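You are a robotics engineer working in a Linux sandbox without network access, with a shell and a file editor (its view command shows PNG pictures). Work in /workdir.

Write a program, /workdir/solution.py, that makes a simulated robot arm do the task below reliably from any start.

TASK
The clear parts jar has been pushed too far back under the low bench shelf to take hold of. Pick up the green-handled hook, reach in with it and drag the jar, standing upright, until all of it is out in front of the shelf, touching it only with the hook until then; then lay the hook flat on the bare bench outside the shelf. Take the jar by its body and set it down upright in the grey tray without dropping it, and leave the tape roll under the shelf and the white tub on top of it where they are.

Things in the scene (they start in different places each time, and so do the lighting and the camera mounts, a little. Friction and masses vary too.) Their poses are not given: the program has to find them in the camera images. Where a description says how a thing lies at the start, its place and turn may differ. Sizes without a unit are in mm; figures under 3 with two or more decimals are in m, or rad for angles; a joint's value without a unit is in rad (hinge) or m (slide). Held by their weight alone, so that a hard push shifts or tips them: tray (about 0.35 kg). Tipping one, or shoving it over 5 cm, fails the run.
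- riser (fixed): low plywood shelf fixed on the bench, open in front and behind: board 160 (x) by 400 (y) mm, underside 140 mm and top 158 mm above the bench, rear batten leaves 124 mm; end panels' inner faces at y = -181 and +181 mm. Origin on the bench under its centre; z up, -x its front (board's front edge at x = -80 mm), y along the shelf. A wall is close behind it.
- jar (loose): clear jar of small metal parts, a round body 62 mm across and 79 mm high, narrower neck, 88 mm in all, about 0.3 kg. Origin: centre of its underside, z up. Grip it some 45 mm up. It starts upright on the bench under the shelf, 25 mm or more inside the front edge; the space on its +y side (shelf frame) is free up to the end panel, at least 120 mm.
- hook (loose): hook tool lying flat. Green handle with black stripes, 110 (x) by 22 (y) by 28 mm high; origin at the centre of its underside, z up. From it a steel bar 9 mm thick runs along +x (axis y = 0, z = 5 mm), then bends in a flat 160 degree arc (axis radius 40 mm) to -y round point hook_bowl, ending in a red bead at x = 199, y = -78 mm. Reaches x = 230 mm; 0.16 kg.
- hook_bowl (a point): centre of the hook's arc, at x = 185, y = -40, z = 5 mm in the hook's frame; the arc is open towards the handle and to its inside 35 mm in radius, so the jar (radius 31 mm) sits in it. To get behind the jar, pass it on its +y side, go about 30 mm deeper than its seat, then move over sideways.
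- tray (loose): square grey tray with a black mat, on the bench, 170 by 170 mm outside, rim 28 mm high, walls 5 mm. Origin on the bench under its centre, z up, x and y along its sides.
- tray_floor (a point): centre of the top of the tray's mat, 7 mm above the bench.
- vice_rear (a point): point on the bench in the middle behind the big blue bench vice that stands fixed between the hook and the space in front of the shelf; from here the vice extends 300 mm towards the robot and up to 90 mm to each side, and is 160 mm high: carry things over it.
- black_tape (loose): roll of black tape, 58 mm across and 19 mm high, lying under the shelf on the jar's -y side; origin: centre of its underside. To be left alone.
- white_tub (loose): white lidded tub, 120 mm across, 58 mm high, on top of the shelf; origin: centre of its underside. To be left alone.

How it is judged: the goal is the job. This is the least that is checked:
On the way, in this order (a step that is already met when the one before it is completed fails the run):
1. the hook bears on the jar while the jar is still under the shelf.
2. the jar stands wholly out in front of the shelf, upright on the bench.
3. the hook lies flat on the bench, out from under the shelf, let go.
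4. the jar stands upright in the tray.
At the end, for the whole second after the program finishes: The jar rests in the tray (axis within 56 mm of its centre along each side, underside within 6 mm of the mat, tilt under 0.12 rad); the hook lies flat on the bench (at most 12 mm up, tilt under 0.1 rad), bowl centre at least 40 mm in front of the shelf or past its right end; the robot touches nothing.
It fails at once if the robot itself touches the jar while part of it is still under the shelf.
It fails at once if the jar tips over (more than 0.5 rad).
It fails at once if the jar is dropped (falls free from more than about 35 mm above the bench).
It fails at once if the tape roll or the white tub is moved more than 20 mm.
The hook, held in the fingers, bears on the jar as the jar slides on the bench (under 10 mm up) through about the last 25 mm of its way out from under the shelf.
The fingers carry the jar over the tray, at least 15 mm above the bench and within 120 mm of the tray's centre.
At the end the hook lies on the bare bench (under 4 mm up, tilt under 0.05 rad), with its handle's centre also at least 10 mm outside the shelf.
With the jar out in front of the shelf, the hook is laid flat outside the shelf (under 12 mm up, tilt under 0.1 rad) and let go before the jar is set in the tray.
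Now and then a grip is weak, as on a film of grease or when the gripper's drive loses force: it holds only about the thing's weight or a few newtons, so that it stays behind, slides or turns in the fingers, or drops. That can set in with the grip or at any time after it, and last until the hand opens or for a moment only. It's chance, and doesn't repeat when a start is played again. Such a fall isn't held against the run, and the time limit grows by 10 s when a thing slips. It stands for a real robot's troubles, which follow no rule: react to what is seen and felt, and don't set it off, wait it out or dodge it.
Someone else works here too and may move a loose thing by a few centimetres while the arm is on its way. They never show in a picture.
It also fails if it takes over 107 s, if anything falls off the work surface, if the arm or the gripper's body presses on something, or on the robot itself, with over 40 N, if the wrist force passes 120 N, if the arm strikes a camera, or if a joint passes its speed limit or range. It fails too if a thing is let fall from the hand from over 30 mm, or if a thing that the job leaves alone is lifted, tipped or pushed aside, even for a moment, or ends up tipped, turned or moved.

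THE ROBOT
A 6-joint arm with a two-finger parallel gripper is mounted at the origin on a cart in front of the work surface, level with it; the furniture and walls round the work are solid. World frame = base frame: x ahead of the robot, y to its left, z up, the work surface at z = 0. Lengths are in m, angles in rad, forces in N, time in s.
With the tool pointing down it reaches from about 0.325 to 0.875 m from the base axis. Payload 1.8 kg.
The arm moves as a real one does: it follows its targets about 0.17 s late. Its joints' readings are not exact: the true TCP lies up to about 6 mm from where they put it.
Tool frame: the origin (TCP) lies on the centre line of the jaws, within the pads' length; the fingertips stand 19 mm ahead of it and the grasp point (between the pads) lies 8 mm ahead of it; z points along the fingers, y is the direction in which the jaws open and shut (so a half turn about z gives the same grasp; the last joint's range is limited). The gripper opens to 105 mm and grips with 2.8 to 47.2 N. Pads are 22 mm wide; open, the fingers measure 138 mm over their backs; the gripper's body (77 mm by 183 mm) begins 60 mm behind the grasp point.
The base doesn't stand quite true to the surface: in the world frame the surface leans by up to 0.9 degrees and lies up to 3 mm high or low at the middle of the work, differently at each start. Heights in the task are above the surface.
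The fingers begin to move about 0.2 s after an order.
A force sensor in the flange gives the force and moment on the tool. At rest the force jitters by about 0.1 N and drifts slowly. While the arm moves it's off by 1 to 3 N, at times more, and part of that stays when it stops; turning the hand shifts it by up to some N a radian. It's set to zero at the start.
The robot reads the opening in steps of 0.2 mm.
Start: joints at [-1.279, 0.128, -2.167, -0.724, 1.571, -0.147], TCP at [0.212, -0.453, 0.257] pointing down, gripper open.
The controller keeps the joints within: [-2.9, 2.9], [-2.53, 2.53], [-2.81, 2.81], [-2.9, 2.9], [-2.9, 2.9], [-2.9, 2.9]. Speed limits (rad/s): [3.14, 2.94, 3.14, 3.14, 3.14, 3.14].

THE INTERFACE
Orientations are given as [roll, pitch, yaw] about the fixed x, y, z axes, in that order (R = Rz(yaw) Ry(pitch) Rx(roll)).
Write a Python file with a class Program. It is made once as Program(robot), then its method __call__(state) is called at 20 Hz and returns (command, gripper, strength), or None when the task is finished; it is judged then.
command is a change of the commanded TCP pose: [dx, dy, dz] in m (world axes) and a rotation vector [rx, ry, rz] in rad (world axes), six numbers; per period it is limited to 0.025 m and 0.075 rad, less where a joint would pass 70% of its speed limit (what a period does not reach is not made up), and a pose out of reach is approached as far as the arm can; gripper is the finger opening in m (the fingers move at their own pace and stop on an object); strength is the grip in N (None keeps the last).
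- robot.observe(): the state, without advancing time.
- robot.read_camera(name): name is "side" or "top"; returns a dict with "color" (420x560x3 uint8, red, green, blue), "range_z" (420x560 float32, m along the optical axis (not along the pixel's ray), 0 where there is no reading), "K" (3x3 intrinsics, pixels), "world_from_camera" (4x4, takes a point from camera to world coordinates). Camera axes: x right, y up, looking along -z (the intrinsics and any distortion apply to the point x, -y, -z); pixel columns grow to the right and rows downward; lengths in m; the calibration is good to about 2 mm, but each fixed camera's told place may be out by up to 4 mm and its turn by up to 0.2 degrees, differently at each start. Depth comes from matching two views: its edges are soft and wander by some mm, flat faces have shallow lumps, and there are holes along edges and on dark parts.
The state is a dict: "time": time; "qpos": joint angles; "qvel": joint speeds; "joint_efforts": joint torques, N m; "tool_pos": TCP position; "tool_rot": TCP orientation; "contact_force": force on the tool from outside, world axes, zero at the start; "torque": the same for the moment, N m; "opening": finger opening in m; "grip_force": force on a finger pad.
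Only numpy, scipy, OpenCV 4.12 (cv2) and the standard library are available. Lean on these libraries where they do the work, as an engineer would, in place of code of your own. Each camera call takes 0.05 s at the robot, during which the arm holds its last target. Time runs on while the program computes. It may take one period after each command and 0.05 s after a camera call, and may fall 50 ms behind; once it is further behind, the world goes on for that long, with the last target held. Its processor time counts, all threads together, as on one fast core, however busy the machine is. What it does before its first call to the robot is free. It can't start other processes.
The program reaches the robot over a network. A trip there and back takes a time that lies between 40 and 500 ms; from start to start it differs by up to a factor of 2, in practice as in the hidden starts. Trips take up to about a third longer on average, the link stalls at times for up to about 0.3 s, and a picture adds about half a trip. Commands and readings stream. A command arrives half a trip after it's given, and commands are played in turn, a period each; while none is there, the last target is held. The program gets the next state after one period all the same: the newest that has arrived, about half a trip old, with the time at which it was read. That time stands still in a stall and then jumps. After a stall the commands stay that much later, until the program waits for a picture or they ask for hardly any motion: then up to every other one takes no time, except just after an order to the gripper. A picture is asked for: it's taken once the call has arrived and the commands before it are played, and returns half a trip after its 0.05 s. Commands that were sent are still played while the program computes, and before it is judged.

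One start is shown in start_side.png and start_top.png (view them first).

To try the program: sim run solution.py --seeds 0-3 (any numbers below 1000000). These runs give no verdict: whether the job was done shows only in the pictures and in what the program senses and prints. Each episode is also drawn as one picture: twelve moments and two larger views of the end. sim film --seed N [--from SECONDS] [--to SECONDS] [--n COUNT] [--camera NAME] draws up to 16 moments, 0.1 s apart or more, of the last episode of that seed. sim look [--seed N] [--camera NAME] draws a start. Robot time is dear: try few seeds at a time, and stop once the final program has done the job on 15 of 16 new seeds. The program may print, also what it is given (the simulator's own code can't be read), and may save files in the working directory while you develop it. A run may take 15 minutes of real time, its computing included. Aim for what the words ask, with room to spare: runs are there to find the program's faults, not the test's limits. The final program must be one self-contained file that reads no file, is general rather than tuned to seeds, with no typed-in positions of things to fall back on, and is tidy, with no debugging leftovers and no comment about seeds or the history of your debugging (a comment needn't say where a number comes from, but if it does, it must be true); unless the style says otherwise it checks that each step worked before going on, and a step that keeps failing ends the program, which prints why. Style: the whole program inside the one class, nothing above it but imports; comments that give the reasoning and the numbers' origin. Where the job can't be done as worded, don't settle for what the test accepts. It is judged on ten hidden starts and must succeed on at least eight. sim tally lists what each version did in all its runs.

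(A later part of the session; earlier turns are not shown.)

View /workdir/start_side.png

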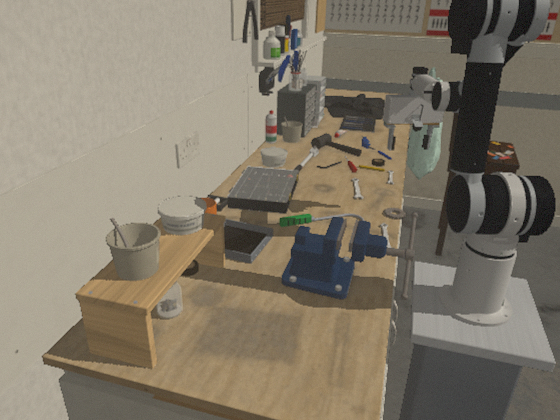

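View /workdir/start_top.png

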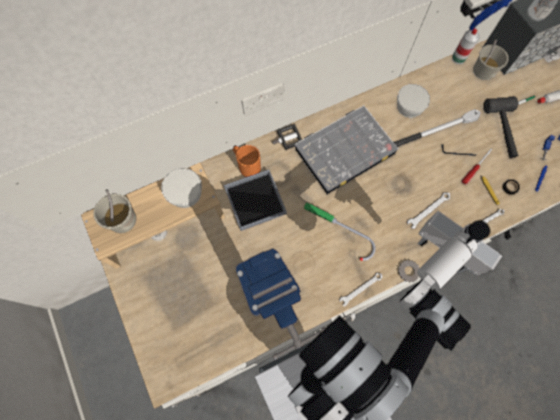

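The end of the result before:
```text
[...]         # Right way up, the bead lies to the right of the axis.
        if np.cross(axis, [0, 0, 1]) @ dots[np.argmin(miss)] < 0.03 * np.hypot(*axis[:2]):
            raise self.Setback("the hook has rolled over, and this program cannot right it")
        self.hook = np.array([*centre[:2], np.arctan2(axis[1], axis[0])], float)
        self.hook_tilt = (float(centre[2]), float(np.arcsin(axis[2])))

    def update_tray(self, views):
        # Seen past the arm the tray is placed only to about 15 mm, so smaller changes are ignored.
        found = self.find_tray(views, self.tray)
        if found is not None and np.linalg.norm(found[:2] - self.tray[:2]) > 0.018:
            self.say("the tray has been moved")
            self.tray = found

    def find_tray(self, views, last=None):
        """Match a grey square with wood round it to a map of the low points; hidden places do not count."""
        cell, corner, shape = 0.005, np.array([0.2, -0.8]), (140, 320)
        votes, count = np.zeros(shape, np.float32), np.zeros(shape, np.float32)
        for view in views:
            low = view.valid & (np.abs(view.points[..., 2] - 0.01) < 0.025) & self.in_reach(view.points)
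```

```bash
cd /workdir && cat -n solution.py | sed -n 1,470p
```

```bash
cd /workdir && cat -n solution.py | sed -n 470,1000p
```

```text
     1	from collections import Counter
     2	from types import SimpleNamespace
     3	
     4	import cv2
     5	import numpy as np
     6	from scipy.optimize import least_squares
     7	from scipy.spatial.transform import Rotation
     8	
     9	
    10	class Program:
    11	    """Hook the jar out from under the shelf, lay the hook down, stand the jar in the tray.
    12	
    13	    Everything is planned in the bench frame: the world frame leaned so that the bench is z = 0.
    14	    A thing's pose is (x, y, yaw). The hand always points at the bench, so its pose is
    15	    (x, y, z, yaw); that yaw is never wrapped, because the last joint cannot turn right round.
    16	    The steps are generators that yield one command per period. A step that finds it has not worked
    17	    raises Setback; run() then has whatever is held put down, looks again and goes on from there.
    18	    """
    19	
    20	    class Setback(Exception):
    21	        """A step did not work; the message says why."""
    22	
    23	    DT = 0.05
    24	    TRIES = 4  # setbacks of one step that end the program
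    25	
    26	    # Sizes from the task's description.
    27	    SHELF_HALF = np.array([0.080, 0.200])
    28	    SHELF_TOP = 0.158
    29	    PANEL_Y = 0.181
    30	    JAR_R = 0.031
    31	    HANDLE_HALF = np.array([0.055, 0.011])
    32	    HANDLE_H = 0.028
    33	    BOWL = np.array([0.185, -0.040])
    34	    BEAD = np.array([0.199, -0.078])
    35	    HOOK_OUTLINE = np.array([[-0.055, 0], [0.055, 0], [0.185, 0.005], [0.217, -0.008], [0.230, -0.040],
    36	                             [0.217, -0.072], [0.199, -0.084]])
    37	    TRAY_HALF = 0.085
    38	    TRAY_RIM = 0.028
    39	    MAT_Z = 0.007
    40	    OPEN = 0.105
    41	    FINGERTIP = 0.019  # ahead of the TCP
    42	    BODY_START = 0.052  # behind the TCP: 60 mm behind the grasp point, which is 8 mm ahead
    43	
    44	    # The hand as boxes (centre, half size) in the tool's x and y. The depth pictures show that its
    45	    # 77 mm are a body 44 mm thick plus a narrow bracket on the -x side.
    46	    BODY = (np.array([0, 0]), np.array([0.022, 0.0915]))
    47	    BRACKET = (np.array([-0.0385, 0]), np.array([0.0165, 0.015]))
    48	    # At the start pose the TCP lies this far to the left of the plane that the first joint turns.
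    49	    WRIST_OFFSET = 0.073
    50	    WRIST_LIMIT = 2.85  # the last joint stops at 2.9
    51	
    52	    GRIP = 45.0  # nearly the most there is; neither thing is fragile
    53	    HANDLE_GRIP_Z = 0.026  # TCP height: fingertips 7 mm up, more than the arm's 6 mm error
    54	    HOOK_BALANCE = 0.028  # roughly the hook's centre of mass along the handle, from the wrist moment
    55	    JAR_GRIP_Z = 0.055  # TCP height: grasp point 47 mm up, fingertips above the tray's rim
    56	    OVER_VICE = 0.185  # the vice's 160 mm and a margin
    57	    TRAVEL_Z = 0.25  # TCP height at which the empty hand's body clears all that stands on the shelf
    58	    OVERREACH = 0.035  # past the jar's seat: the advised 30 mm and a margin for the cameras
    59	
    60	    def __init__(self, robot):
    61	        self.robot = robot
    62	        self.state = None
    63	        self.opening, self.strength = self.OPEN, self.GRIP
    64	        self.held = None  # the opening at which something was gripped
    65	        self.trail = []  # the hand's poses since then
    66	        self.hook_laid = False
    67	        self.camera_error = np.zeros(2)  # where the side camera sees a place, less where the arm has it
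    68	        self.job = self.run()
    69	
    70	    def __call__(self, state):
    71	        self.state = state
    72	        try:
    73	            return next(self.job), self.opening, self.strength
    74	        except StopIteration:
    75	            return None
    76	        except self.Setback as why:
    77	            self.say(f"giving up: {why}")
    78	            return None
    79	
    80	    def say(self, text):
    81	        print(f"[{self.state['time']:5.1f} s] {text}")
    82	
    83	    # ------------------------------------------------------------------ the job
    84	
    85	    def run(self):
    86	        self.sent = (self.state["tool_pos"], Rotation.from_euler("xyz", self.state["tool_rot"]))
    87	        for tries_left in reversed(range(self.TRIES)):  # the depth's flaws differ from picture to picture
    88	            try:
    89	                self.survey()
    90	                break
    91	            except self.Setback:
    92	                if not tries_left:
    93	                    raise
    94	        self.pose = self.home = self.measured()
    95	        setbacks = Counter()
    96	        while not self.jar_in_tray():
    97	            try:
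    98	                if not (self.hook_laid and self.jar_is_out()):
    99	                    yield from self.use_hook()
   100	                yield from self.move_jar()
   101	            except self.Setback as why:
   102	                self.say(f"{self.doing}: {why}")
   103	                setbacks[self.doing] += 1
   104	                yield from self.free_hand()
   105	                if setbacks[self.doing] >= self.TRIES:
   106	                    raise self.Setback(f"{self.doing} failed {self.TRIES} times")
   107	                yield from self.take_stock()
   108	        self.say("done: the jar stands in the tray and the hook lies on the bench")
   109	
   110	    def use_hook(self):
   111	        self.doing, self.hook_laid = "picking up the hook", False
   112	        yield from self.pick_hook()
   113	        if self.hook_tilt is not None:
   114	            self.doing = "laying the fallen hook flat"
   115	            yield from self.level_hook()
   116	            yield from self.pick_hook()
   117	        if self.hook_at_work():
   118	            # The bead may be hidden there, so allow for the camera's error as last measured.
   119	            self.grip_xy[1] = -self.turned(self.camera_error, -self.hook[2])[1]
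   120	        else:
   121	            self.doing = "carrying the hook"
   122	            yield from self.carry_hook()
   123	            self.check_hook_and_jar()
   124	        self.doing = "dragging the jar"
   125	        if not self.jar_is_out():
   126	            if not self.jar_in_mouth():
   127	                yield from self.reach_behind_jar()
   128	            yield from self.drag_jar()
   129	        self.doing = "laying the hook down"
   130	        yield from self.lay_hook()
   131	
   132	    def move_jar(self):
   133	        self.doing = "picking up the jar"
   134	        yield from self.pick_jar()
   135	        self.doing = "carrying the jar"
   136	        yield from self.carry_jar()
   137	        self.doing = "setting the jar down"
   138	        yield from self.set_jar_in_tray()
   139	
   140	    def free_hand(self):
   141	        """Put down whatever is still in the fingers, open them and rise."""
   142	        if self.held is not None and not self.hold_lost():
   143	            trail = np.array(self.trail)
   144	            rest = trail[0, 2]
   145	            # Go back the way it came, which ends over a place where it is known to rest.
   146	            back = trail[trail[:, 2] > rest + 0.04][::-3] if self.pose[2] > rest + 0.04 else []
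   147	            try:
   148	                yield from self.move(*back, self.raised(rest + 0.04, trail[0]) if len(back) else self.pose,
   149	                                     speed=0.2, committed=True)
   150	            except self.Setback as why:
   151	                self.say(f"going back: {why}")
   152	            yield from self.touch_down(rest - 0.01)
   153	        # Note where to start searching for it.
   154	        if self.held is not None and self.held > self.JAR_R + self.HANDLE_HALF[1]:
   155	            self.jar = self.measured()[:2]
   156	        elif self.held is not None:
   157	            self.hook = self.hook_in_hand()
   158	        yield from self.let_go()
   159	        yield from self.move(self.raised(max(self.pose[2], 0.15)))
   160	
   161	    def take_stock(self):
   162	        """Find the hook and the jar afresh; if the arm hides one, swing it aside and look again."""
   163	        for aside in (False, True):
   164	            if aside:
   165	                yield from self.stand_aside()
   166	            views = self.look("top", "side")
   167	            jar, hook = self.update_jar(views, 0.13), self.update_hook(views)
   168	            self.update_tray(views)
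   169	            if jar and hook:
   170	                return
   171	        if not jar:
   172	            raise self.Setback("the jar is not to be seen standing upright")
   173	        self.update_fallen_hook(views)
   174	
   175	    # ------------------------------------------------------------------ working the hook
   176	
   177	    def pick_hook(self):
   178	        hand = self.plan_hook_grip()
   179	        yield from self.travel(self.raised(hand[2] + (0.05 if self.hook_tilt is None else 0.09), hand))
   180	        # Someone may have moved it while the arm was on its way: look again from just above it.
   181	        for _ in range(self.TRIES if self.hook_tilt is None else 0):
   182	            before, views = self.hook, self.look("top", "side")
   183	            seen = self.update_hook(views)
   184	            if seen:
   185	                shift = self.outside(self.hook, self.HOOK_OUTLINE) - self.outside(before, self.HOOK_OUTLINE)
   186	            else:  # the arm and the vice between them can hide the handle
   187	                shift = self.bead_shift(views, before)
   188	            if np.linalg.norm(shift, axis=-1).max() < 0.012:
   189	                break  # the earlier, unobstructed view is the better one
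   190	            if not seen:
   191	                yield from self.stand_aside()
   192	                if not self.update_hook(self.look("top", "side")):
   193	                    raise self.Setback("the hook is not to be seen lying flat")
   194	            hand = self.plan_hook_grip()
   195	            yield from self.travel(self.raised(hand[2] + 0.05, hand))
   196	            if not seen:
   197	                break
   198	        yield from self.move(hand, speed=0.045)
   199	        yield from self.close_on(2 * self.HANDLE_HALF[1], self.HANDLE_H + 0.006)
   200	        self.hook_z = hand[2] if self.hook_tilt is None else self.HANDLE_GRIP_Z
   201	
   202	    def plan_hook_grip(self):
   203	        """Choose the hand's pose on the handle, and note how the hook will then lie in the hand."""
   204	        depth = self.inside(self.shelf, self.jar)[0] + self.SHELF_HALF[0] + self.OVERREACH
   205	        height, pitch = self.hook_tilt or (self.HANDLE_H / 2, 0.0)
   206	        # The bracket had better face away from the shelf, but the last joint may call for a half turn.
   207	        # Either way the hand is to stay 20 to 28 mm short of the shelf when the hook is deepest.
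   208	        for flip, room in ((0, 0.022 + 0.028), (np.pi, 0.055 + 0.020)):
   209	            # Held at its centre of mass the hook does not swing down when the grip weakens.
   210	            ideal = np.clip(self.BOWL[0] - depth - room, -0.035, self.HOOK_BALANCE)
   211	            for along in sorted(np.arange(-0.035, 0.04, 0.002), key=lambda x: abs(x - ideal)):
   212	                xy = self.outside(self.hook, [along * np.cos(pitch), 0])
   213	                z = max(height + along * np.sin(pitch) + self.HANDLE_GRIP_Z - self.HANDLE_H / 2, self.HANDLE_GRIP_Z)
   214	                hand = np.array([*xy, z, self.reachable_yaw(xy, self.hook[2] + flip)])
   215	                for opening in (self.OPEN, 0.05):
   216	                    if self.wrist_allows(hand) and self.hand_clearance(hand, opening) > 0.013:
   217	                        self.grip_xy, self.grip_yaw, self.opening = np.array([along, 0]), flip, opening
   218	                        return hand
   219	        raise self.Setback("there is no room for the hand on the hook's handle")
   220	
   221	    def carry_hook(self):
   222	        """Bring the hook to the mouth of the shelf and rest it on the bench there."""
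   223	        goal = self.hand_for_bowl(self.mouth(), self.lane(), 0.022)
   224	        beside = self.outside(self.hook, self.HOOK_OUTLINE)[:, 1].min() > self.vice[:, 1].max() + 0.02
   225	        if beside and abs(goal[3] - self.pose[3]) < 0.5 and self.inside(self.shelf, self.jar)[0] > -0.05:
   226	            yield from self.move(self.raised(goal[2]), goal, speed=0.15)
   227	        else:
   228	            # A grip that is weak from the start shows in the first few centimetres, over a harmless drop.
   229	            yield from self.move(self.raised(self.hook_z + 0.03), speed=0.1)
   230	            yield from self.cross_vice(goal, self.hook_z + self.OVER_VICE)
   231	        yield from self.touch_down(self.hook_z - 0.012)
   232	        if self.pose[2] > self.hook_z + 0.014:
   233	            raise self.Setback("the hook has slid down in the fingers")
   234	        self.hook_z = self.pose[2] - 0.002  # touch_down() eases off by that much
   235	
   236	    def cross_vice(self, goal, z):
   237	        """Cross at height z with the hook trailing, which keeps its tip away from the shelf and the tub."""
   238	        yaw, middle = self.grip_yaw - 1.2, self.vice[:, 1].mean()
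   239	        # Turned at x = 0.43 m, the 0.23 m hook clears the arm's own column; 0.37 m is just within reach.
   240	        y = np.clip(self.pose[1], middle - 0.3, middle - 0.22) if self.pose[1] < middle - 0.1 else self.pose[1]
   241	        # A hook that falls more than a few centimetres may roll over, so turn it as low as there is room.
   242	        turned = np.array([0.43, y, z, yaw])
   243	        for low in self.hook_z + np.array([0.035, 0.045, 0.07] if self.hook_tilt is None else []):
   244	            if min(map(self.hook_clearance, np.linspace(self.raised(low), self.raised(low, turned), 30))) > 0.012:
   245	                turned[2] = low
   246	                break
   247	        yield from self.move(self.raised(turned[2]), turned, settle=False)
   248	        route = [self.raised(z)] + ([[0.37, middle, z, yaw]] if self.pose[1] < middle else [])
   249	        route += [[goal[0], goal[1] - 0.04, z, goal[3] - 0.4], self.raised(z - 0.06, goal), goal]
   250	        yield from self.move(*route, speed=0.36, committed=True)
   251	
   252	    def level_hook(self):
   253	        """A hook taken while it leaned on something sits askew: press it flat on the bench and let go."""
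   254	        pitch = self.hook_tilt[1]
   255	        hang = 0.23 * np.sin(-pitch) if pitch < 0 else 0.09 * np.sin(pitch)
   256	        goal = self.hand_for_bowl(self.mouth() - 0.02, self.lane() - 0.04, 0.03 + hang)
   257	        yield from self.cross_vice(goal, max(self.pose[2] + 0.03, self.hook_z + self.OVER_VICE + max(hang, 0.05)))
   258	        self.strength = 12.0  # ample for 1.6 N, yet the handle turns between the pads
   259	        yield from self.move(self.raised(self.hook_z + 0.02), speed=0.04, committed=True)
   260	        yield from self.touch_down(self.hook_z - 0.01)
   261	        self.hook, self.hook_tilt = self.hook_in_hand(), None
   262	        yield from self.let_go()
   263	
   264	    def check_hook_and_jar(self):
   265	        """Measure the held hook with the camera that sees the jar, so that the camera's error cancels."""
   266	        views = self.look("side")
   267	        self.update_jar(views, 0.1)
   268	        self.update_camera_error(views[-1])
   269	        shift = self.bead_shift(views, self.hook_in_hand())
   270	        # Along the handle a shift is harmless once known; across it, a large one means the tip hangs or rears.
   271	        if np.any(np.abs(shift) > [0.03, 0.02]):
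   272	            raise self.Setback("the hook has moved in the hand")
   273	        self.grip_xy = self.grip_xy - shift
   274	        self.hook = self.hook_in_hand()
   275	
   276	    def reach_behind_jar(self):
   277	        x, y = self.inside(self.shelf, self.outside(self.hook, self.BOWL))
   278	        yield from self.move(self.hand_for_bowl(x, y), self.hand_for_bowl(self.mouth(), y),
   279	                             self.hand_for_bowl(self.mouth(), self.lane()), speed=0.1, settle=False)
   280	        # The hand hides the jar from the side camera once it is within about 0.19 m: last look before that.
   281	        for _ in range(2):
   282	            before = self.jar
   283	            stop = self.inside(self.shelf, self.jar)[0] - 0.2 + self.BOWL[0] - self.grip_xy[0]
   284	            yield from self.move(self.hand_for_bowl(stop, self.lane()), speed=0.1)
   285	            self.update_jar(self.look("side"), 0.07)
   286	            if np.linalg.norm(self.jar - before) < 0.01:
   287	                break
   288	            self.say("the jar has been moved")
   289	        x, y = self.inside(self.shelf, self.jar)
   290	        # Separate moves, so that the corner behind the jar is not cut.
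   291	        yield from self.move(self.hand_for_bowl(x + self.OVERREACH, self.lane()), speed=0.08, settle=False)
   292	        yield from self.move(self.hand_for_bowl(x + self.OVERREACH, y), speed=0.08, settle=False)
   293	
   294	    def drag_jar(self):
   295	        x, y = self.inside(self.shelf, self.jar)
   296	        start = self.inside(self.shelf, self.outside(self.hook_in_hand(self.pose), self.BOWL))[0]
   297	        # 88 mm out, the hook can come off the jar again without its tip going back under the shelf.
   298	        out = -self.SHELF_HALF[0] - 0.088
   299	        # End 120 to 150 mm from the vice: room for the hand on one side and for the hook on the other.
   300	        gap = self.outside(self.shelf, [out, y])[1] - self.vice[:, 1].max()
   301	        end = y + np.clip(gap, 0.12, 0.15) - gap
   302	        route = [(max(start, x), y), (x - 0.004, y)]  # 4 mm is the jar's play in the bowl
   303	        edge = -self.SHELF_HALF[0] - self.JAR_R
   304	        if x > edge:
   305	            route.append((edge, max(y, (y + end) / 2)))  # never towards the tape while under the shelf
   306	        yield from self.move(*(self.hand_for_bowl(*point) for point in [*route, (out, end)]), speed=0.06)
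   307	        self.jar = self.outside(self.shelf, [(x + out) / 2, end])
   308	        views = self.look("side")
   309	        self.hook = self.hook_in_hand()
   310	        if not self.update_jar(views, 0.13) or not self.jar_is_out():
   311	            raise self.Setback("the jar has not come out")
   312	        if np.linalg.norm(self.jar - self.outside(self.hook, self.BOWL)) > 0.016:
   313	            raise self.Setback("the hook has moved in the hand")
   314	
   315	    def lay_hook(self):
   316	        x, y = self.inside(self.shelf, self.jar)
   317	        if self.jar_in_mouth():
   318	            # Off the jar the way it went on: a little deeper, then aside until the bead is 20 mm clear.
   319	            yield from self.move(self.hand_for_bowl(x + self.OVERREACH, y), speed=0.1, settle=False)
   320	            yield from self.move(self.hand_for_bowl(x + self.OVERREACH, y + 0.095), speed=0.1, settle=False)
   321	        # The tip ends about 50 mm in front of the shelf.
   322	        yield from self.move(self.hand_for_bowl(-self.SHELF_HALF[0] - 0.095, y + 0.1), speed=0.1)
   323	        yield from self.touch_down(self.hook_z - 0.008)
   324	        self.hook = self.hook_in_hand()
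   325	        yield from self.let_go()
   326	        yield from self.move(self.raised(0.13), settle=False)
   327	        self.hook_laid = True  # pick_jar() checks it by sight
   328	
   329	    def mouth(self):
   330	        """The bowl's x in the shelf frame when the hook's tip is 25 mm short of the shelf."""
   331	        return -self.SHELF_HALF[0] - 0.025 - 0.045
   332	
   333	    def lane(self):
   334	        """The bowl's y in the shelf frame that lets the hook pass between the jar and the end panel."""
   335	        near = self.inside(self.shelf, self.jar)[1] + self.JAR_R + 0.044  # the bead would brush the jar
   336	        far = self.PANEL_Y - 0.047  # the bar would brush the panel
   337	        return min((near + far) / 2, near + 0.022, far - 0.005)
   338	
   339	    def hook_in_hand(self, hand=None):
   340	        hand = self.measured() if hand is None else hand
   341	        yaw = hand[3] - self.grip_yaw
   342	        return np.array([*(hand[:2] - self.turned(self.grip_xy, yaw)), yaw])
   343	
   344	    def hand_for_bowl(self, x, y, lift=0.006):
   345	        """The hand's pose that holds the bowl at (x, y) of the shelf frame, with the hook pointing in.
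   346	
   347	        The handle is swung to the left as far as the vice or the last joint's range calls for.
   348	        The lift keeps the hook off the bench, yet so low that its pull cannot tip the jar.
   349	        """
   350	        bowl = self.outside(self.shelf, [x, y])
   351	        for turn in np.arange(0, 0.3, 0.02):
   352	            yaw = self.shelf[2] - turn
   353	            xy = bowl + self.turned(self.grip_xy - self.BOWL, yaw)
   354	            hand = np.array([*xy, self.hook_z + lift, yaw + self.grip_yaw])
   355	            if self.wrist_allows(hand) and self.hand_clearance(hand, 0.022, self.vice) > 0.018:
   356	                if self.hand_clearance(hand, 0.022) < 0.008:
   357	                    raise self.Setback("the hook is held too short to reach that far")
   358	                return hand
   359	        raise self.Setback("there is no room for the hand beside the vice")
   360	
   361	    def hook_clearance(self, hand):
   362	        """The gap between the held hook, taken as a box, and the things on the bench."""
   363	        low, high = self.HOOK_OUTLINE.min(0), self.HOOK_OUTLINE.max(0)
   364	        tops = self.obstacles()
   365	        beside = self.box_distance(self.inside(self.hook_in_hand(hand), tops) - (low + high) / 2, (high - low) / 2 + 0.01)
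   366	        return np.maximum(beside, hand[2] - self.hook_z - tops[:, 2]).min()
   367	
   368	    def jar_in_mouth(self):
   369	        x, y = self.inside(self.hook, self.jar)
   370	        return 0.06 < x < self.BEAD[0] and -0.115 < y < 0
   371	
   372	    def hook_at_work(self):
   373	        """Whether the hook is partly under the shelf or round the jar, so that it must not be lifted."""
   374	        outline = self.inside(self.shelf, self.outside(self.hook, self.HOOK_OUTLINE))
   375	        under = self.box_distance(outline, [self.SHELF_HALF[0], self.PANEL_Y]).min() < 0.01
   376	        return abs(self.wrap(self.hook[2] - self.shelf[2])) < 1 and (under or self.jar_in_mouth())
   377	
   378	    def hook_is_stowed(self):
   379	        outline = self.inside(self.shelf, self.outside(self.hook, self.HOOK_OUTLINE))
   380	        return (self.hook_tilt is None and not self.jar_in_mouth()
   381	                and self.box_distance(outline, self.SHELF_HALF).min() > 0.01)
   382	
   383	    # ------------------------------------------------------------------ moving the jar
   384	
   385	    def jar_is_out(self):
   386	        return self.box_distance(self.inside(self.shelf, self.jar), self.SHELF_HALF) > self.JAR_R + 0.012
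   387	
   388	    def jar_in_tray(self):
   389	        # Against the tray's wall the jar's axis is 49 mm from the centre.
   390	        return np.abs(self.inside(self.tray, self.jar)).max() < 0.054
   391	
   392	    def hand_for_jar(self, z):
   393	        # Jaws along the shelf, so that the hand turns its thin side to it.
   394	        return np.array([*(self.jar - self.camera_error), z, self.shelf[2]])
   395	
   396	    def pick_jar(self):
   397	        self.opening = self.OPEN
   398	        for _ in range(self.TRIES):
   399	            before = self.jar
   400	            yield from self.travel(self.hand_for_jar(0.125))  # fingertips 18 mm above the jar
   401	            views = self.look("top", "side")
   402	            self.update_tray(views)
   403	            self.update_camera_error(views[-1])
   404	            if self.update_hook(views) and not self.hook_is_stowed():
   405	                self.hook_laid = False
   406	                raise self.Setback("the hook does not lie clear of the shelf and the jar")
   407	            if not self.update_jar(views, 0.08) or not self.jar_is_out():
   408	                raise self.Setback("the jar is not where it was")
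   409	            if np.linalg.norm(self.jar - before) < 0.01:
   410	                break
   411	            self.say("the jar has been moved")
   412	        yield from self.move(self.hand_for_jar(0.115), self.hand_for_jar(self.JAR_GRIP_Z), speed=0.05)
   413	        yield from self.close_on(2 * self.JAR_R, 2 * self.JAR_R + 0.006)
   414	
   415	    def carry_jar(self):
   416	        """Carry it along the shelf's front, then round the shelf's end to above the tray.
   417	
   418	        A jar that slips from a height may tip, so it goes as low as the vice allows: through the
   419	        aisle behind the vice if that is wide enough, otherwise over it.
   420	        """
   421	        rear = self.inside(self.shelf, self.vice)[:, 0].max()
   422	        # Midway in the aisle, but at least 18 mm from the shelf, under which it must not be touched.
   423	        x = -self.SHELF_HALF[0] - np.clip((-self.SHELF_HALF[0] - rear) / 2, self.JAR_R + 0.018, 0.085)
   424	        start, end = self.inside(self.shelf, self.pose), self.inside(self.shelf, self.place_in_tray())
   425	        corners = [start, (x, start[1] - 0.02), (x, end[1]), end] if start[1] > end[1] + 0.04 else [start, end]
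   426	        way = self.outside(self.shelf, np.concatenate([np.linspace(a, b, 25) for a, b in zip(corners, corners[1:])]))
   427	        way = np.c_[way, np.zeros(len(way)), np.full(len(way), self.pose[3])]
   428	        at_tray = max(np.argmax(self.box_distance(self.inside(self.tray, way), self.TRAY_HALF) < self.JAR_R + 0.025), 1)
   429	
   430	        def clears_vice(hand):
   431	            beside = np.linalg.norm(self.vice[:, :2] - hand[:2], axis=1) - self.JAR_R
   432	            above = hand[2] - self.JAR_GRIP_Z - self.vice[:, 2]
   433	            return min(np.maximum(beside, above).min(), self.hand_clearance(hand, 2 * self.JAR_R, self.vice)) > 0.014
   434	
   435	        lift = next((lift for lift in np.arange(0.02, self.OVER_VICE, 0.02)
   436	                     if all(clears_vice(self.raised(self.JAR_GRIP_Z + lift, hand)) for hand in way)), self.OVER_VICE)
   437	        way[:, 2] = self.JAR_GRIP_Z + lift
   438	        # A grip that is weak from the start shows in the first few centimetres, over a harmless drop.
   439	        yield from self.move(self.raised(self.JAR_GRIP_Z + 0.02), speed=0.08)
   440	        yield from self.move(*way[:at_tray], speed=0.15, committed=lift > 0.05)
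   441	        # High enough to clear the tray's rim even if it has slid 30 mm between the pads.
   442	        way[:, 2] = self.JAR_GRIP_Z + max(lift, self.TRAY_RIM + 0.035)
   443	        yield from self.move(*way[at_tray - 1:], speed=0.15, committed=True)
   444	
   445	    def place_in_tray(self):
   446	        """The tray's centre, or a little off it if the hand would come within 22 mm of the shelf's end."""
   447	        x, y = self.inside(self.shelf, self.tray)
   448	        return self.outside(self.shelf, [x, min(y, -self.SHELF_HALF[1] - self.BODY[1][1] - 0.022)])
   449	
   450	    def set_jar_in_tray(self):
   451	        self.update_tray(self.look("top", "side"))
   452	        self.jar = self.place_in_tray()
   453	        hand = np.array([*self.jar, *self.pose[2:]])
   454	        # The jar may have slid up to 42 mm between the pads unnoticed, so feel for the mat from there.
   455	        yield from self.move(hand, self.raised(self.JAR_GRIP_Z + self.MAT_Z + 0.042, hand), speed=0.12, committed=True)
   456	        yield from self.touch_down(self.JAR_GRIP_Z - 0.005)
   457	        yield from self.let_go()
   458	        yield from self.move(self.raised(0.16), settle=False)
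   459	        yield from self.stand_aside()
   460	        views = self.look("top", "side")
   461	        self.update_tray(views)
   462	        if not self.update_jar(views, 0.1) or not self.jar_in_tray():
   463	            raise self.Setback("the jar does not stand in the tray")
   464	
   465	    # ------------------------------------------------------------------ moving the arm
   466	
   467	    def measured(self):
   468	        position = self.lean.inv().apply(self.state["tool_pos"] - self.origin)
   469	        yaw = self.state["qpos"][0] - self.state["qpos"][5]  # tells which turn the tool's yaw is on
   470	        return np.array([*position, yaw + self.wrap(self.state["tool_rot"][2] - yaw)])
```

```text
   470	        return np.array([*position, yaw + self.wrap(self.state["tool_rot"][2] - yaw)])
   471	
   472	    def step(self, pose):
   473	        """The command that takes the arm's target to this pose."""
   474	        position = self.origin + self.lean.apply(pose[:3])
   475	        rotation = self.lean * Rotation.from_euler("xyz", [np.pi, 0, pose[3]])
   476	        command = np.r_[position - self.sent[0], (rotation * self.sent[1].inv()).as_rotvec()]
   477	        self.pose, self.sent = np.array(pose, float), (position, rotation)
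   478	        self.trail.append(self.pose)
   479	        return command
   480	
   481	    def raised(self, z, pose=None):
   482	        x, y, _, yaw = self.pose if pose is None else pose
   483	        return np.array([x, y, z, yaw])
   484	
   485	    def path(self, poses, speed, ramp=8):
   486	        """One pose per period along straight legs, smoothed over `ramp` periods.
   487	
   488	        1.3 rad/s and the speeds used here stay under the limits per period, so no command is cut short.
   489	        """
   490	        poses = np.array([self.pose, *poses], float)
   491	        legs = np.diff(poses, axis=0)
   492	        times = np.r_[0, np.cumsum(np.maximum(np.linalg.norm(legs[:, :3], axis=1) / speed, np.abs(legs[:, 3]) / 1.3))]
   493	        ticks = np.arange(2 - ramp, int(times[-1] / self.DT) + ramp + 1) * self.DT
   494	        window = np.hanning(ramp + 2)[1:-1]
   495	        return np.array([np.convolve(np.interp(ticks, times, axis), window / window.sum(), "valid")
   496	                         for axis in poses.T]).T
   497	
   498	    def move(self, *poses, speed=0.3, settle=True, committed=False):
   499	        """Move through the poses, stopping on a knock or a failing grip.
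   500	
   501	        On a committed move there is nowhere nearer to put the load down, so a weak grip alone does not stop it.
   502	        """
   503	        self.usual_force = self.state["contact_force"]
   504	        for pose in self.path(poses, speed):
   505	            yield self.step(pose)
   506	            yield from self.watch(committed)
   507	        if not settle:
   508	            return
   509	        for _ in range(60):
   510	            # The arm comes to rest up to about 3 mm off its target.
   511	            error = np.abs(self.measured() - self.pose)
   512	            if error[:3].max() < 0.0035 and error[3] < 0.01 and np.abs(self.state["qvel"]).max() < 0.03:
   513	                return
   514	            yield np.zeros(6)
   515	            yield from self.watch(committed)
   516	        raise self.Setback("the arm does not reach its target")
   517	
   518	    def watch(self, committed):
   519	        # The force reading creeps by about 4 N per radian of hand turn, so compare it with its recent past.
   520	        change = self.state["contact_force"] - self.usual_force
   521	        self.usual_force = self.usual_force + 0.05 * change
   522	        if np.linalg.norm(change) > 18:
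   523	            why = "the hand ran into something"
   524	        elif self.held is not None and self.hold_lost():
   525	            why = "it has slipped out of the fingers"
   526	        elif self.held is not None and not committed and self.state["grip_force"] < 0.6 * self.strength:
   527	            why = "the grip has gone weak"
   528	        else:
   529	            return
   530	        for pose in self.path([self.measured()], 0.35, 4):
   531	            yield self.step(pose)
   532	        yield from self.pause(10)
   533	        raise self.Setback(why)
   534	
   535	    def pause(self, periods):
   536	        for _ in range(periods):
   537	            yield np.zeros(6)
   538	
   539	    def travel(self, goal):
   540	        """Take the empty hand to a pose: straight if that way is clear, otherwise over everything."""
   541	        above = self.raised(max(goal[2], min(self.pose[2], 0.13)), goal)
   542	        way = np.linspace(self.pose, above, 15)
   543	        if all(self.hand_clearance(hand, self.OPEN) > 0.012 and np.hypot(*hand[:2]) > 0.35 for hand in way):
   544	            yield from self.move(above, goal)
   545	            return
   546	        z, middle = max(self.TRAVEL_Z, goal[2]), self.vice[:, 1].mean()
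   547	        route = [self.raised(z)]
   548	        if (self.pose[1] - middle) * (goal[1] - middle) < 0:
   549	            route.append([0.42, middle, z, (self.pose[3] + goal[3]) / 2])  # in reach, and well short of the shelf
   550	        yield from self.move(*route, self.raised(z, goal), goal)
   551	
   552	    def stand_aside(self):
   553	        """Go back to where the arm started, from where it hides none of the work."""
   554	        yield from self.travel(np.array([*self.home[:3], np.clip(self.pose[3], self.home[3] - 2, self.home[3] + 2)]))
   555	
   556	    def touch_down(self, lowest):
   557	        """Lower the load until the surface takes it, or to a height at which it must be down.
   558	
   559	        An order shows in the readings about half a second later and the arm yields about 1 mm
   560	        per 6 N, so 9 mm/s keeps the push near 25 N.
   561	        """
   562	        forces = []
   563	        for _ in range(4):
   564	            forces.append(self.state["contact_force"][2])
   565	            yield np.zeros(6)
   566	        periods_down = stale = 0
   567	        while periods_down < 12 and not self.hold_lost():
   568	            if self.state["contact_force"][2] - np.mean(forces) > 5:
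   569	                yield self.step(self.raised(self.measured()[2] + 0.002))
   570	                yield from self.pause(8)
   571	                return
   572	            before = self.state["time"]
   573	            descent = 0.009 * self.DT if stale < 2 else 0  # hold still while the link stalls
   574	            yield self.step(self.raised(max(self.pose[2] - descent, lowest)))
   575	            stale = stale + 1 if self.state["time"] == before else 0
   576	            periods_down += self.pose[2] <= lowest
   577	
   578	    def close_on(self, width, widest):
   579	        start, self.opening, self.strength = self.opening, 0.0, self.GRIP
   580	        recent = []
   581	        for _ in range(80):
   582	            yield np.zeros(6)
   583	            recent = [*recent[-4:], (self.state["time"], self.state["opening"])]
   584	            span, travel = np.ptp(recent, axis=0)
   585	            if span > 0.12 and travel < 0.0005 and self.state["opening"] < start - 0.01:
   586	                break
   587	        if not width - 0.005 < self.state["opening"] < widest:
   588	            raise self.Setback(f"the fingers closed to {self.state['opening'] * 1000:.0f} mm")
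   589	        self.held, self.trail = self.state["opening"], [self.pose]
   590	
   591	    def hold_lost(self):
   592	        return self.state["opening"] < self.held - 0.008
   593	
   594	    def let_go(self):
   595	        # Wide enough to be free of it, but no wider, in case it lies close to something.
   596	        self.opening = min(max(self.held or 0, self.state["opening"]) + 0.045, self.OPEN)
   597	        self.held = None
   598	        for _ in range(60):
   599	            yield np.zeros(6)
   600	            if self.state["opening"] > self.opening - 0.006:
   601	                return
   602	        raise self.Setback("the fingers do not open")
   603	
   604	    # ------------------------------------------------------------------ geometry
   605	
   606	    @staticmethod
   607	    def turned(xy, angle):
   608	        c, s = np.cos(angle), np.sin(angle)
   609	        return np.asarray(xy) @ np.array([[c, s], [-s, c]])
   610	
   611	    def inside(self, frame, points):
   612	        """Points of the bench frame, as (x, y) in a thing's own frame."""
   613	        return self.turned(np.asarray(points)[..., :2] - frame[:2], -frame[2])
   614	
   615	    def outside(self, frame, xy):
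   616	        """Points of a thing's own frame, as (x, y) in the bench frame."""
   617	        return self.turned(xy, frame[2]) + frame[:2]
   618	
   619	    @staticmethod
   620	    def wrap(angle):
   621	        return (angle + np.pi) % (2 * np.pi) - np.pi
   622	
   623	    @staticmethod
   624	    def box_distance(points, half):
   625	        """Signed distance from a box centred on the origin."""
   626	        q = np.abs(points) - half
   627	        return np.linalg.norm(np.maximum(q, 0), axis=-1) + np.minimum(q.max(-1), 0)
   628	
   629	    def first_joint(self, xy):
   630	        return np.arctan2(xy[1], xy[0]) - np.arcsin(self.WRIST_OFFSET / np.hypot(xy[0], xy[1]))
   631	
   632	    def wrist_allows(self, hand):
   633	        # With the tool pointing down, its yaw is the first joint's angle less the last one's.
   634	        return abs(self.first_joint(hand) - hand[3]) < self.WRIST_LIMIT
   635	
   636	    def reachable_yaw(self, xy, yaw):
   637	        return self.first_joint(xy) + self.wrap(yaw - self.first_joint(xy))
   638	
   639	    def obstacles(self):
   640	        """Points on the top faces of the things that stay put and of the tray."""
   641	        tray = self.outside(self.tray, np.mgrid[-8:9, -8:9].reshape(2, -1).T * self.TRAY_HALF / 8)
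   642	        rim = tray[np.abs(self.inside(self.tray, tray)).max(1) > 0.08]
   643	        return np.r_[self.fixed, np.c_[rim, np.full(len(rim), self.TRAY_RIM)]]
   644	
   645	    def hand_clearance(self, hand, opening, tops=None):
   646	        """The gap between the hand and things given as points on their top faces."""
   647	        tops = self.obstacles() if tops is None else tops
   648	        local = self.inside(hand[[0, 1, 3]], tops)
   649	        fingers = (np.array([0, 0]), np.array([0.011, opening / 2 + 0.0165]))
   650	        parts = ((self.BODY, self.BODY_START), (self.BRACKET, self.BODY_START), (fingers, -self.FINGERTIP))
   651	        return min(np.maximum(self.box_distance(local - centre, half), hand[2] + bottom - tops[:, 2]).min()
   652	                   for (centre, half), bottom in parts)
   653	
   654	    # ------------------------------------------------------------------ cameras
   655	
   656	    def survey(self):
   657	        shots = {name: self.robot.read_camera(name) for name in ("top", "side")}
   658	        self.calibrate(shots)
   659	        top, side = (self.view(name, shot) for name, shot in shots.items())
   660	        self.shelf = self.find_shelf(top, side)
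   661	        self.vice, clutter = self.find_vice_and_clutter(top)
   662	        # What stands on the shelf counts as part of it, up to the height that the hand travels at.
   663	        board = self.outside(self.shelf, np.mgrid[-0.08:0.081:0.02, -0.2:0.201:0.01].reshape(2, -1).T)
   664	        self.fixed = np.r_[self.vice, clutter, np.c_[board, np.full(len(board), self.TRAVEL_Z - 0.04)]]
   665	        self.hook, self.hook_tilt = self.find_hook([top]), None
   666	        self.jar = self.find_jar_wall(side, [0, 0], [0.07, 0.15])
   667	        if self.jar is None:
   668	            self.jar = self.find_jar_outline(side)
   669	        self.tray = self.find_tray([top])
   670	        for name, pose in (("hook", self.hook), ("jar", self.jar), ("tray", self.tray)):
   671	            if pose is None:
   672	                raise self.Setback(f"the {name} is not to be seen")
   673	
   674	    def calibrate(self, shots):
   675	        """Fix the bench frame, and correct each camera so that it sees the bench at z = 0."""
   676	        rays, planes = {}, {}
   677	        for name, shot in shots.items():
   678	            rows, cols = np.indices(shot["range_z"].shape)
   679	            k, place = shot["K"], shot["world_from_camera"]
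   680	            rays[name] = np.dstack([(cols - k[0, 2]) / k[0, 0], (k[1, 2] - rows) / k[1, 1],
   681	                                    -np.ones(rows.shape)]) @ place[:3, :3].T
   682	            points = place[:3, 3] + rays[name] * shot["range_z"][..., None]
   683	            planes[name] = self.fit_bench(points[shot["range_z"] > 0])
   684	        middle = planes["top"][0] * [1, 1, 0]
   685	        heights = {name: (point - middle) @ normal / normal[2] for name, (point, normal) in planes.items()}
   686	        # The cameras' heights differ by up to about 12 mm but the bench is within 3 mm of 0: trust them by half.
   687	        height = np.clip(0.5 * np.mean(list(heights.values())), -0.003, 0.003)
   688	        self.lean = Rotation.align_vectors([sum(normal for _, normal in planes.values())], [[0, 0, 1]])[0]
   689	        self.origin = middle + [0, 0, height] - self.lean.apply(middle)
   690	        self.cameras = {}
   691	        for name, shot in shots.items():
   692	            level = Rotation.align_vectors([[0, 0, 1]], [planes[name][1]])[0].as_matrix()
   693	            eye = level @ (shot["world_from_camera"][:3, 3] - middle - [0, 0, height]) + middle
   694	            # The rest is the camera's told place or the scale of its depth; put half on each.
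   695	            error = heights[name] - height
   696	            scale = (eye[2] - error / 2) / (eye[2] - error)
   697	            eye[2] -= error / 2
   698	            self.cameras[name] = (eye.astype(np.float32), (rays[name] @ level.T * scale).astype(np.float32))
   699	
   700	    def fit_bench(self, points):
   701	        """A point on the bench and its normal, from the points near z = 0."""
   702	        points = points[self.in_reach(points) & (points[:, 0] < 0.8) & (np.abs(points[:, 2]) < 0.025)]
   703	        middle = points[:, :2].mean(0)
   704	        terms = np.c_[points[:, :2] - middle, np.ones(len(points))]
   705	        keep = np.ones(len(points), bool)
   706	        for band in (0.012, 0.008, 0.006, 0.006):  # narrowing down to about twice the depth's lumps
   707	            fit = np.linalg.lstsq(terms[keep], points[keep, 2], rcond=None)[0]
   708	            keep = np.abs(terms @ fit - points[:, 2]) < band
   709	        normal = np.array([-fit[0], -fit[1], 1.0])
   710	        return np.array([*middle, fit[2]]), normal / np.linalg.norm(normal)
   711	
   712	    def view(self, name, shot):
   713	        """A picture as bench-frame points and colour classes, from ratios that hardly change with the lighting."""
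   714	        eye, rays = self.cameras[name]
   715	        points, valid = eye + rays * shot["range_z"][..., None], shot["range_z"] > 0
   716	        red, green, blue = cv2.split(shot["color"].astype(np.float32))
   717	        other = np.maximum(red, blue)
   718	        bench = valid & self.in_reach(points) & (np.abs(points[..., 2]) < 0.01)
   719	        # The constants in the divisors keep the noise on black parts from passing for colour.
   720	        warmth = (red - blue) / (red + blue + 20)
   721	        greenish = ((green - other) / (green + other + 60) > 0.06).astype(np.uint8)
   722	        _, blobs, stats, _ = cv2.connectedComponentsWithStats(greenish)
   723	        return SimpleNamespace(
   724	            eye=eye, rays=rays, valid=valid, points=points,
< truncated lines 256-319 >
...aws are steel, so height fills in the rest.
   789	        vice = self.main_blob(tall | blue, blue)
   790	        if (vice & blue).sum() < 100:
   791	            raise self.Setback("the vice is not to be seen")
   792	        return top.points[vice], top.points[tall & ~vice][::3]
   793	
   794	    def update_camera_error(self, side):
   795	        """Fit the hand's body, above its bracket, to the side view and compare with the arm's own reading."""
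   796	        hand, points = self.measured(), side.points[side.valid]
   797	        local = self.inside(hand[[0, 1, 3]], points[np.abs(points[:, 2] - hand[2] - 0.115) < 0.025])
   798	        local = local[self.box_distance(local, self.BODY[1]) < 0.02]
   799	        if len(local) > 300:
   800	            fit = least_squares(lambda shift: self.box_distance(local - shift, self.BODY[1]), [0, 0],
   801	                                loss="cauchy", f_scale=0.003, bounds=(-0.015, 0.015))
   802	            self.camera_error = self.turned(fit.x, hand[3])
   803	
   804	    def update_jar(self, views, within):
   805	        """Search round the jar's last place by the most exact means that works; say whether it was seen."""
   806	        side, top = views[-1], views[0]
   807	        found = self.find_jar_wall(side, self.inside(self.shelf, self.jar), [within, within])
   808	        if found is None and top is not side:
   809	            found = self.find_jar_top(top, within)
   810	        if found is None:
   811	            found = self.find_jar_outline(side)
   812	        if found is None or np.linalg.norm(found - self.jar) > 1.5 * within:
   813	            return False
   814	        self.jar = found
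   815	        return True
   816	
   817	    def find_jar_wall(self, side, centre, half):
   818	        """Fit a circle of the jar's radius to the near half of its wall, within a box of the shelf frame."""
   819	        z = side.points[..., 2]
   820	        # Greyer than wood and lighter than the tape; above the hook's bar and below the jar's shoulder.
   821	        glass = side.valid & (side.warmth < 0.8) & (side.light > 0.25) & ~side.blue & ~side.green
   822	        local = self.inside(self.shelf, side.points[glass & (z > 0.013) & (z < 0.079)])
   823	        panel = self.box_distance(np.abs(local) - [0, 0.19], [0.08, 0.01]) < 0.012
   824	        local = local[~panel & (np.abs(local - centre) < np.add(half, 0.05)).all(1)]
   825	        towards = self.inside(self.shelf, side.eye) - centre
   826	        towards /= np.linalg.norm(towards)
   827	
   828	        def votes(axis, points):
   829	            """+1 for a point on the wall; -1 just outside it, where a flat face would carry on."""
   830	            offset = points - axis[..., None, :]
   831	            gap = np.linalg.norm(offset, axis=-1) - self.JAR_R
   832	            return (offset @ towards > 0.005) * (1 * (np.abs(gap) < 0.004) - (np.abs(gap - 0.014) < 0.008))
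   833	
   834	        grid = np.mgrid[-half[0]:half[0]:0.004, -half[1]:half[1]:0.004].reshape(2, -1).T + centre
   835	        axis = grid[np.argmax(votes(grid, local[::1 + len(local) // 300]).sum(1))]
   836	        for _ in range(2):
   837	            vote = votes(axis, local)
   838	            wall = local[vote > 0]
   839	            if vote.sum() < max(25, 0.6 * len(wall)):
   840	                return None
   841	            axis = least_squares(lambda c: np.linalg.norm(wall - c, axis=1) - self.JAR_R, axis).x
   842	        if np.ptp(wall @ [towards[1], -towards[0]]) < 0.022:
   843	            return None  # a sliver of wall does not fix the axis
   844	        axis_xy = self.outside(self.shelf, axis)
   845	        if self.box_distance(axis, self.SHELF_HALF) > self.JAR_R:
   846	            # In the open its top must show too: lying on its side it would reach only 62 mm.
   847	            high = side.points[side.valid & (z > 0.069) & (z < 0.1)]
   848	            if np.sum(np.linalg.norm(high[:, :2] - axis_xy, axis=1) < self.JAR_R + 0.004) < 15:
   849	                return None
   850	        return axis_xy
   851	
   852	    def find_jar_outline(self, side):
   853	        """Under the shelf only a sliver of the jar may show, too thin for depth: match its outline instead."""
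   854	        foot, shoulder, board = (self.inside(self.shelf, self.at_height(side, side.rays, z)) for z in (0.002, 0.079, 0.14))
   855	        eye = self.inside(self.shelf, side.eye)
   856	        at_panel = eye[0] + (foot[..., 0] - eye[0]) * (self.SHELF_HALF[1] - eye[1]) / (foot[..., 1] - eye[1])
   857	        # The rays that pass the board and the near panel, by 4 mm, and are not stopped by the arm.
   858	        hidden = cv2.dilate((side.valid & (side.points[..., 2] > 0.1) & (side.warmth < 0.6)).astype(np.uint8), np.ones((5, 5)))
   859	        under = ((np.maximum(board[..., 0], at_panel) < -self.SHELF_HALF[0] - 0.004) & (side.rays[..., 2] < 0)
   860	                 & (foot[..., 0] > -self.SHELF_HALF[0]) & (np.abs(foot[..., 1]) < self.PANEL_Y) & (hidden == 0))
   861	        if under.sum() < 200:
   862	            return None
   863	        under &= side.light > 0.7 * np.median(side.light[under])  # not the tape
   864	        glassy = np.clip((0.8 - side.warmth[under] / np.median(side.warmth[under])) / 0.15, -1, 1)
   865	        foot, rise = foot[under], (shoulder - foot)[under]
   866	        axis = np.zeros(2)
   867	        for half, pitch in (((0.06, 0.15), 0.006), ((0.008, 0.008), 0.001)):
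   868	            grid = np.mgrid[-half[0]:half[0]:pitch, -half[1]:half[1]:pitch].reshape(2, -1).T + axis
   869	            offset = grid[:, None] - foot
   870	            nearest = np.clip((offset * rise).sum(-1) / (rise * rise).sum(-1), 0, 1)
   871	            score = (np.linalg.norm(offset - nearest[..., None] * rise, axis=-1) < self.JAR_R) @ glassy
   872	            axis = grid[np.argmax(score)]
   873	        return self.outside(self.shelf, axis) if score.max() > 30 else None
   874	
   875	    def find_jar_top(self, top, within):
   876	        """From above the open jar is a ring 62 mm across and 88 mm high; lying down it would reach only 62 mm."""
   877	        near = top.valid & ~top.blue & (np.linalg.norm(top.points[..., :2] - self.jar, axis=-1) < within + 0.03)
   878	        near &= self.box_distance(self.inside(self.shelf, top.points), self.SHELF_HALF) > 0.01
   879	        ring = near & (top.points[..., 2] > 0.045) & (top.points[..., 2] < 0.11)
   880	        count, labels = cv2.connectedComponents(ring.astype(np.uint8))
   881	        found = []
   882	        for points in (top.points[labels == label] for label in range(1, count)):
   883	            if len(points) > 100 and np.percentile(points[:, 2], 90) > 0.07:
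   884	                centre, radius = cv2.minEnclosingCircle(np.ascontiguousarray(points[:, :2]))
   885	                if abs(radius - self.JAR_R) < 0.009:
   886	                    found.append(np.array(centre))
   887	        return min(found, key=lambda centre: np.linalg.norm(centre - self.jar), default=None)
   888	
   889	    @staticmethod
   890	    def red_dots(view):
   891	        """The rays and the points of small red spots, of which the hook's bead is one."""
   892	        _, labels, stats, _ = cv2.connectedComponentsWithStats((view.redness > 0.2).astype(np.uint8))
   893	        rays, points = [], []
   894	        for label in np.flatnonzero((stats[:, cv2.CC_STAT_AREA] >= 2) & (stats[:, cv2.CC_STAT_AREA] <= 50)):
   895	            x, y, w, h, _ = stats[label]
   896	            box = np.s_[y:y + h, x:x + w]
   897	            spot = labels[box] == label
   898	            if view.redness[box][spot].max() > 0.25:
   899	                rays.append(np.average(view.rays[box][spot], axis=0, weights=view.redness[box][spot] - 0.15))
   900	                points.extend(view.points[box][spot & view.valid[box]][:1])
   901	        return np.reshape(rays, (-1, 3)), np.reshape(points, (-1, 3))
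   902	
   903	    def bead_shift(self, views, hook):
   904	        """How far the nearest red dot lies from the bead of a hook at this pose, in the hook's frame."""
   905	        dots = np.concatenate([self.at_height(view, self.red_dots(view)[0], 0.005) for view in views])
   906	        return min(self.inside(hook, dots) - self.BEAD, key=np.linalg.norm, default=np.full(2, np.inf))
   907	
   908	    def update_hook(self, views):
   909	        found = self.find_hook(views, self.hook)
   910	        if found is not None:
   911	            self.hook, self.hook_tilt = found, None
   912	        return found is not None
   913	
   914	    def find_hook(self, views, last=None):
   915	        """Fit a hook lying flat to what shows of its green handle and its red bead."""
   916	        spots, heights, pull, beads = [], [], [], []
   917	        for view in views:
   918	            green = view.green & view.valid & self.in_reach(view.points) & (np.abs(view.points[..., 2]) < 0.25)
   919	            rays = view.rays[green]
   920	            # A green pixel's ray meets the handle somewhere between its underside and its top.
   921	            spots.append(np.stack([self.at_height(view, rays, z) for z in np.linspace(0, self.HANDLE_H, 5)], 1))
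   922	            heights.append(view.points[green][:, 2])
   923	            # Only from steeply above do the pixels also lie evenly about the handle's axis.
   924	            pull.append((rays[:, 2] / np.linalg.norm(rays, axis=1)) ** 6)
   925	            beads.append(self.at_height(view, self.red_dots(view)[0], 0.005))
   926	        spots, heights, pull = map(np.concatenate, (spots, heights, pull))
   927	        if len(spots) < 20 or np.median(heights) > self.HANDLE_H + 0.008:
   928	            return None
   929	        keep = np.flatnonzero(np.linalg.norm(spots[:, 2] - np.median(spots[:, 2], 0), axis=1) < 0.11)
   930	        if len(keep) < 20:
   931	            return None
   932	        spots, pull = (values[keep[::1 + len(keep) // 200]] for values in (spots, pull))
   933	        centre = spots[:, 2].mean(0)
   934	        starts = [np.array([*centre, np.arctan2(*(bead - centre)[::-1]) - np.arctan2(*self.BEAD[::-1])])
   935	                  for bead in np.concatenate(beads)
   936	                  if abs(np.linalg.norm(bead - centre) - np.linalg.norm(self.BEAD)) < self.HANDLE_HALF[0]]
   937	
   938	        def misfit(pose, start, seen):
   939	            local = self.inside(pose, spots)
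   940	            stray = np.maximum(self.box_distance(local, self.HANDLE_HALF).min(1), 0)
   941	            return np.r_[np.r_[4 * stray, pull * local[:, 2, 1]] / np.sqrt(len(spots)),
   942	                         (self.outside(pose, self.BEAD) - seen).ravel(),
   943	                         (pose - start) * [0.03, 0.03, 0.003]]  # holds still whatever the pictures leave open
   944	
   945	        fits = []
   946	        for start in starts + ([] if last is None else [last]):
   947	            expected = self.outside(start, self.BEAD)
   948	            seen = [dots[np.argmin(np.linalg.norm(dots - expected, axis=1))] for dots in beads if len(dots)]
   949	            seen = np.reshape([dot for dot in seen if np.linalg.norm(dot - expected) < 0.06], (-1, 2))
   950	            fit = least_squares(misfit, start, args=(start, seen), x_scale=[1, 1, 5], max_nfev=20)
   951	            stray, _, bead = map(np.linalg.norm, np.split(fit.fun[:-3], [len(spots), 2 * len(spots)]))
   952	            if len(seen):
   953	                sound = bead < 0.02  # the two cameras may disagree by that much
   954	            else:
   955	                # Without the bead, trust the last sense only if the handle has not gone far
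   956	                # and no bead shows on the wrong side of it.
   957	                mirrored = self.outside(fit.x, self.BEAD * [1, -1])
   958	                sound = (np.all(np.abs(fit.x - start) < [0.1, 0.1, 0.4])
   959	                         and not np.any(np.linalg.norm(np.concatenate(beads) - mirrored, axis=1) < 0.07))
   960	            if sound and stray < 0.006:
   961	                fits.append((not len(seen), fit.cost, fit.x))
   962	        return min(fits, key=lambda fit: fit[:2])[2] if fits else None
   963	
   964	    def update_fallen_hook(self, views):
   965	        """A dropped hook may lean on something: take the handle's axis from depth, its sense from the bead."""
   966	        points = np.concatenate([
   967	            view.points[view.valid & (cv2.erode(view.green.astype(np.uint8), np.ones((3, 3))) > 0)
   968	                        & self.in_reach(view.points) & (np.abs(view.points[..., 2]) < 0.25)] for view in views])
   969	        if len(points) < 40:
   970	            raise self.Setback("the hook is not to be seen")
   971	        points = points[np.linalg.norm(points - np.median(points, 0), axis=1) < 0.075]
   972	        line = cv2.fitLine(points, cv2.DIST_HUBER, 0.008, 0.001, 0.001).ravel()
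   973	        axis, centre = line[:3], line[3:]
   974	        # The points lie on the faces that show, about 8 mm above the axis.
   975	        centre = centre + axis * np.mean(np.percentile((points - centre) @ axis, [3, 97])) - [0, 0, 0.008]
   976	        dots = np.concatenate([self.red_dots(view)[1] for view in views]) - centre
   977	        along = dots @ axis
   978	        miss = np.hypot(np.abs(along) - self.BEAD[0], np.linalg.norm(np.cross(dots, axis), axis=1) + self.BEAD[1])
   979	        if not len(miss) or miss.min() > 0.1:
   980	            raise self.Setback("the hook's bead is not to be seen beside its handle")
   981	        axis = axis * np.sign(along[np.argmin(miss)])
   982	        # Right way up, the bead lies to the right of the axis.
   983	        if np.cross(axis, [0, 0, 1]) @ dots[np.argmin(miss)] < 0.03 * np.hypot(*axis[:2]):
   984	            raise self.Setback("the hook has rolled over, and this program cannot right it")
   985	        self.hook = np.array([*centre[:2], np.arctan2(axis[1], axis[0])], float)
   986	        self.hook_tilt = (float(centre[2]), float(np.arcsin(axis[2])))
   987	
   988	    def update_tray(self, views):
   989	        # Seen past the arm the tray is placed only to about 15 mm, so smaller changes are ignored.
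   990	        found = self.find_tray(views, self.tray)
   991	        if found is not None and np.linalg.norm(found[:2] - self.tray[:2]) > 0.018:
   992	            self.say("the tray has been moved")
   993	            self.tray = found
   994	
   995	    def find_tray(self, views, last=None):
   996	        """Match a grey square with wood round it to a map of the low points; hidden places do not count."""
   997	        cell, corner, shape = 0.005, np.array([0.2, -0.8]), (140, 320)
   998	        votes, count = np.zeros(shape, np.float32), np.zeros(shape, np.float32)
   999	        for view in views:
  1000	            low = view.valid & (np.abs(view.points[..., 2] - 0.01) < 0.025) & self.in_reach(view.points)
```

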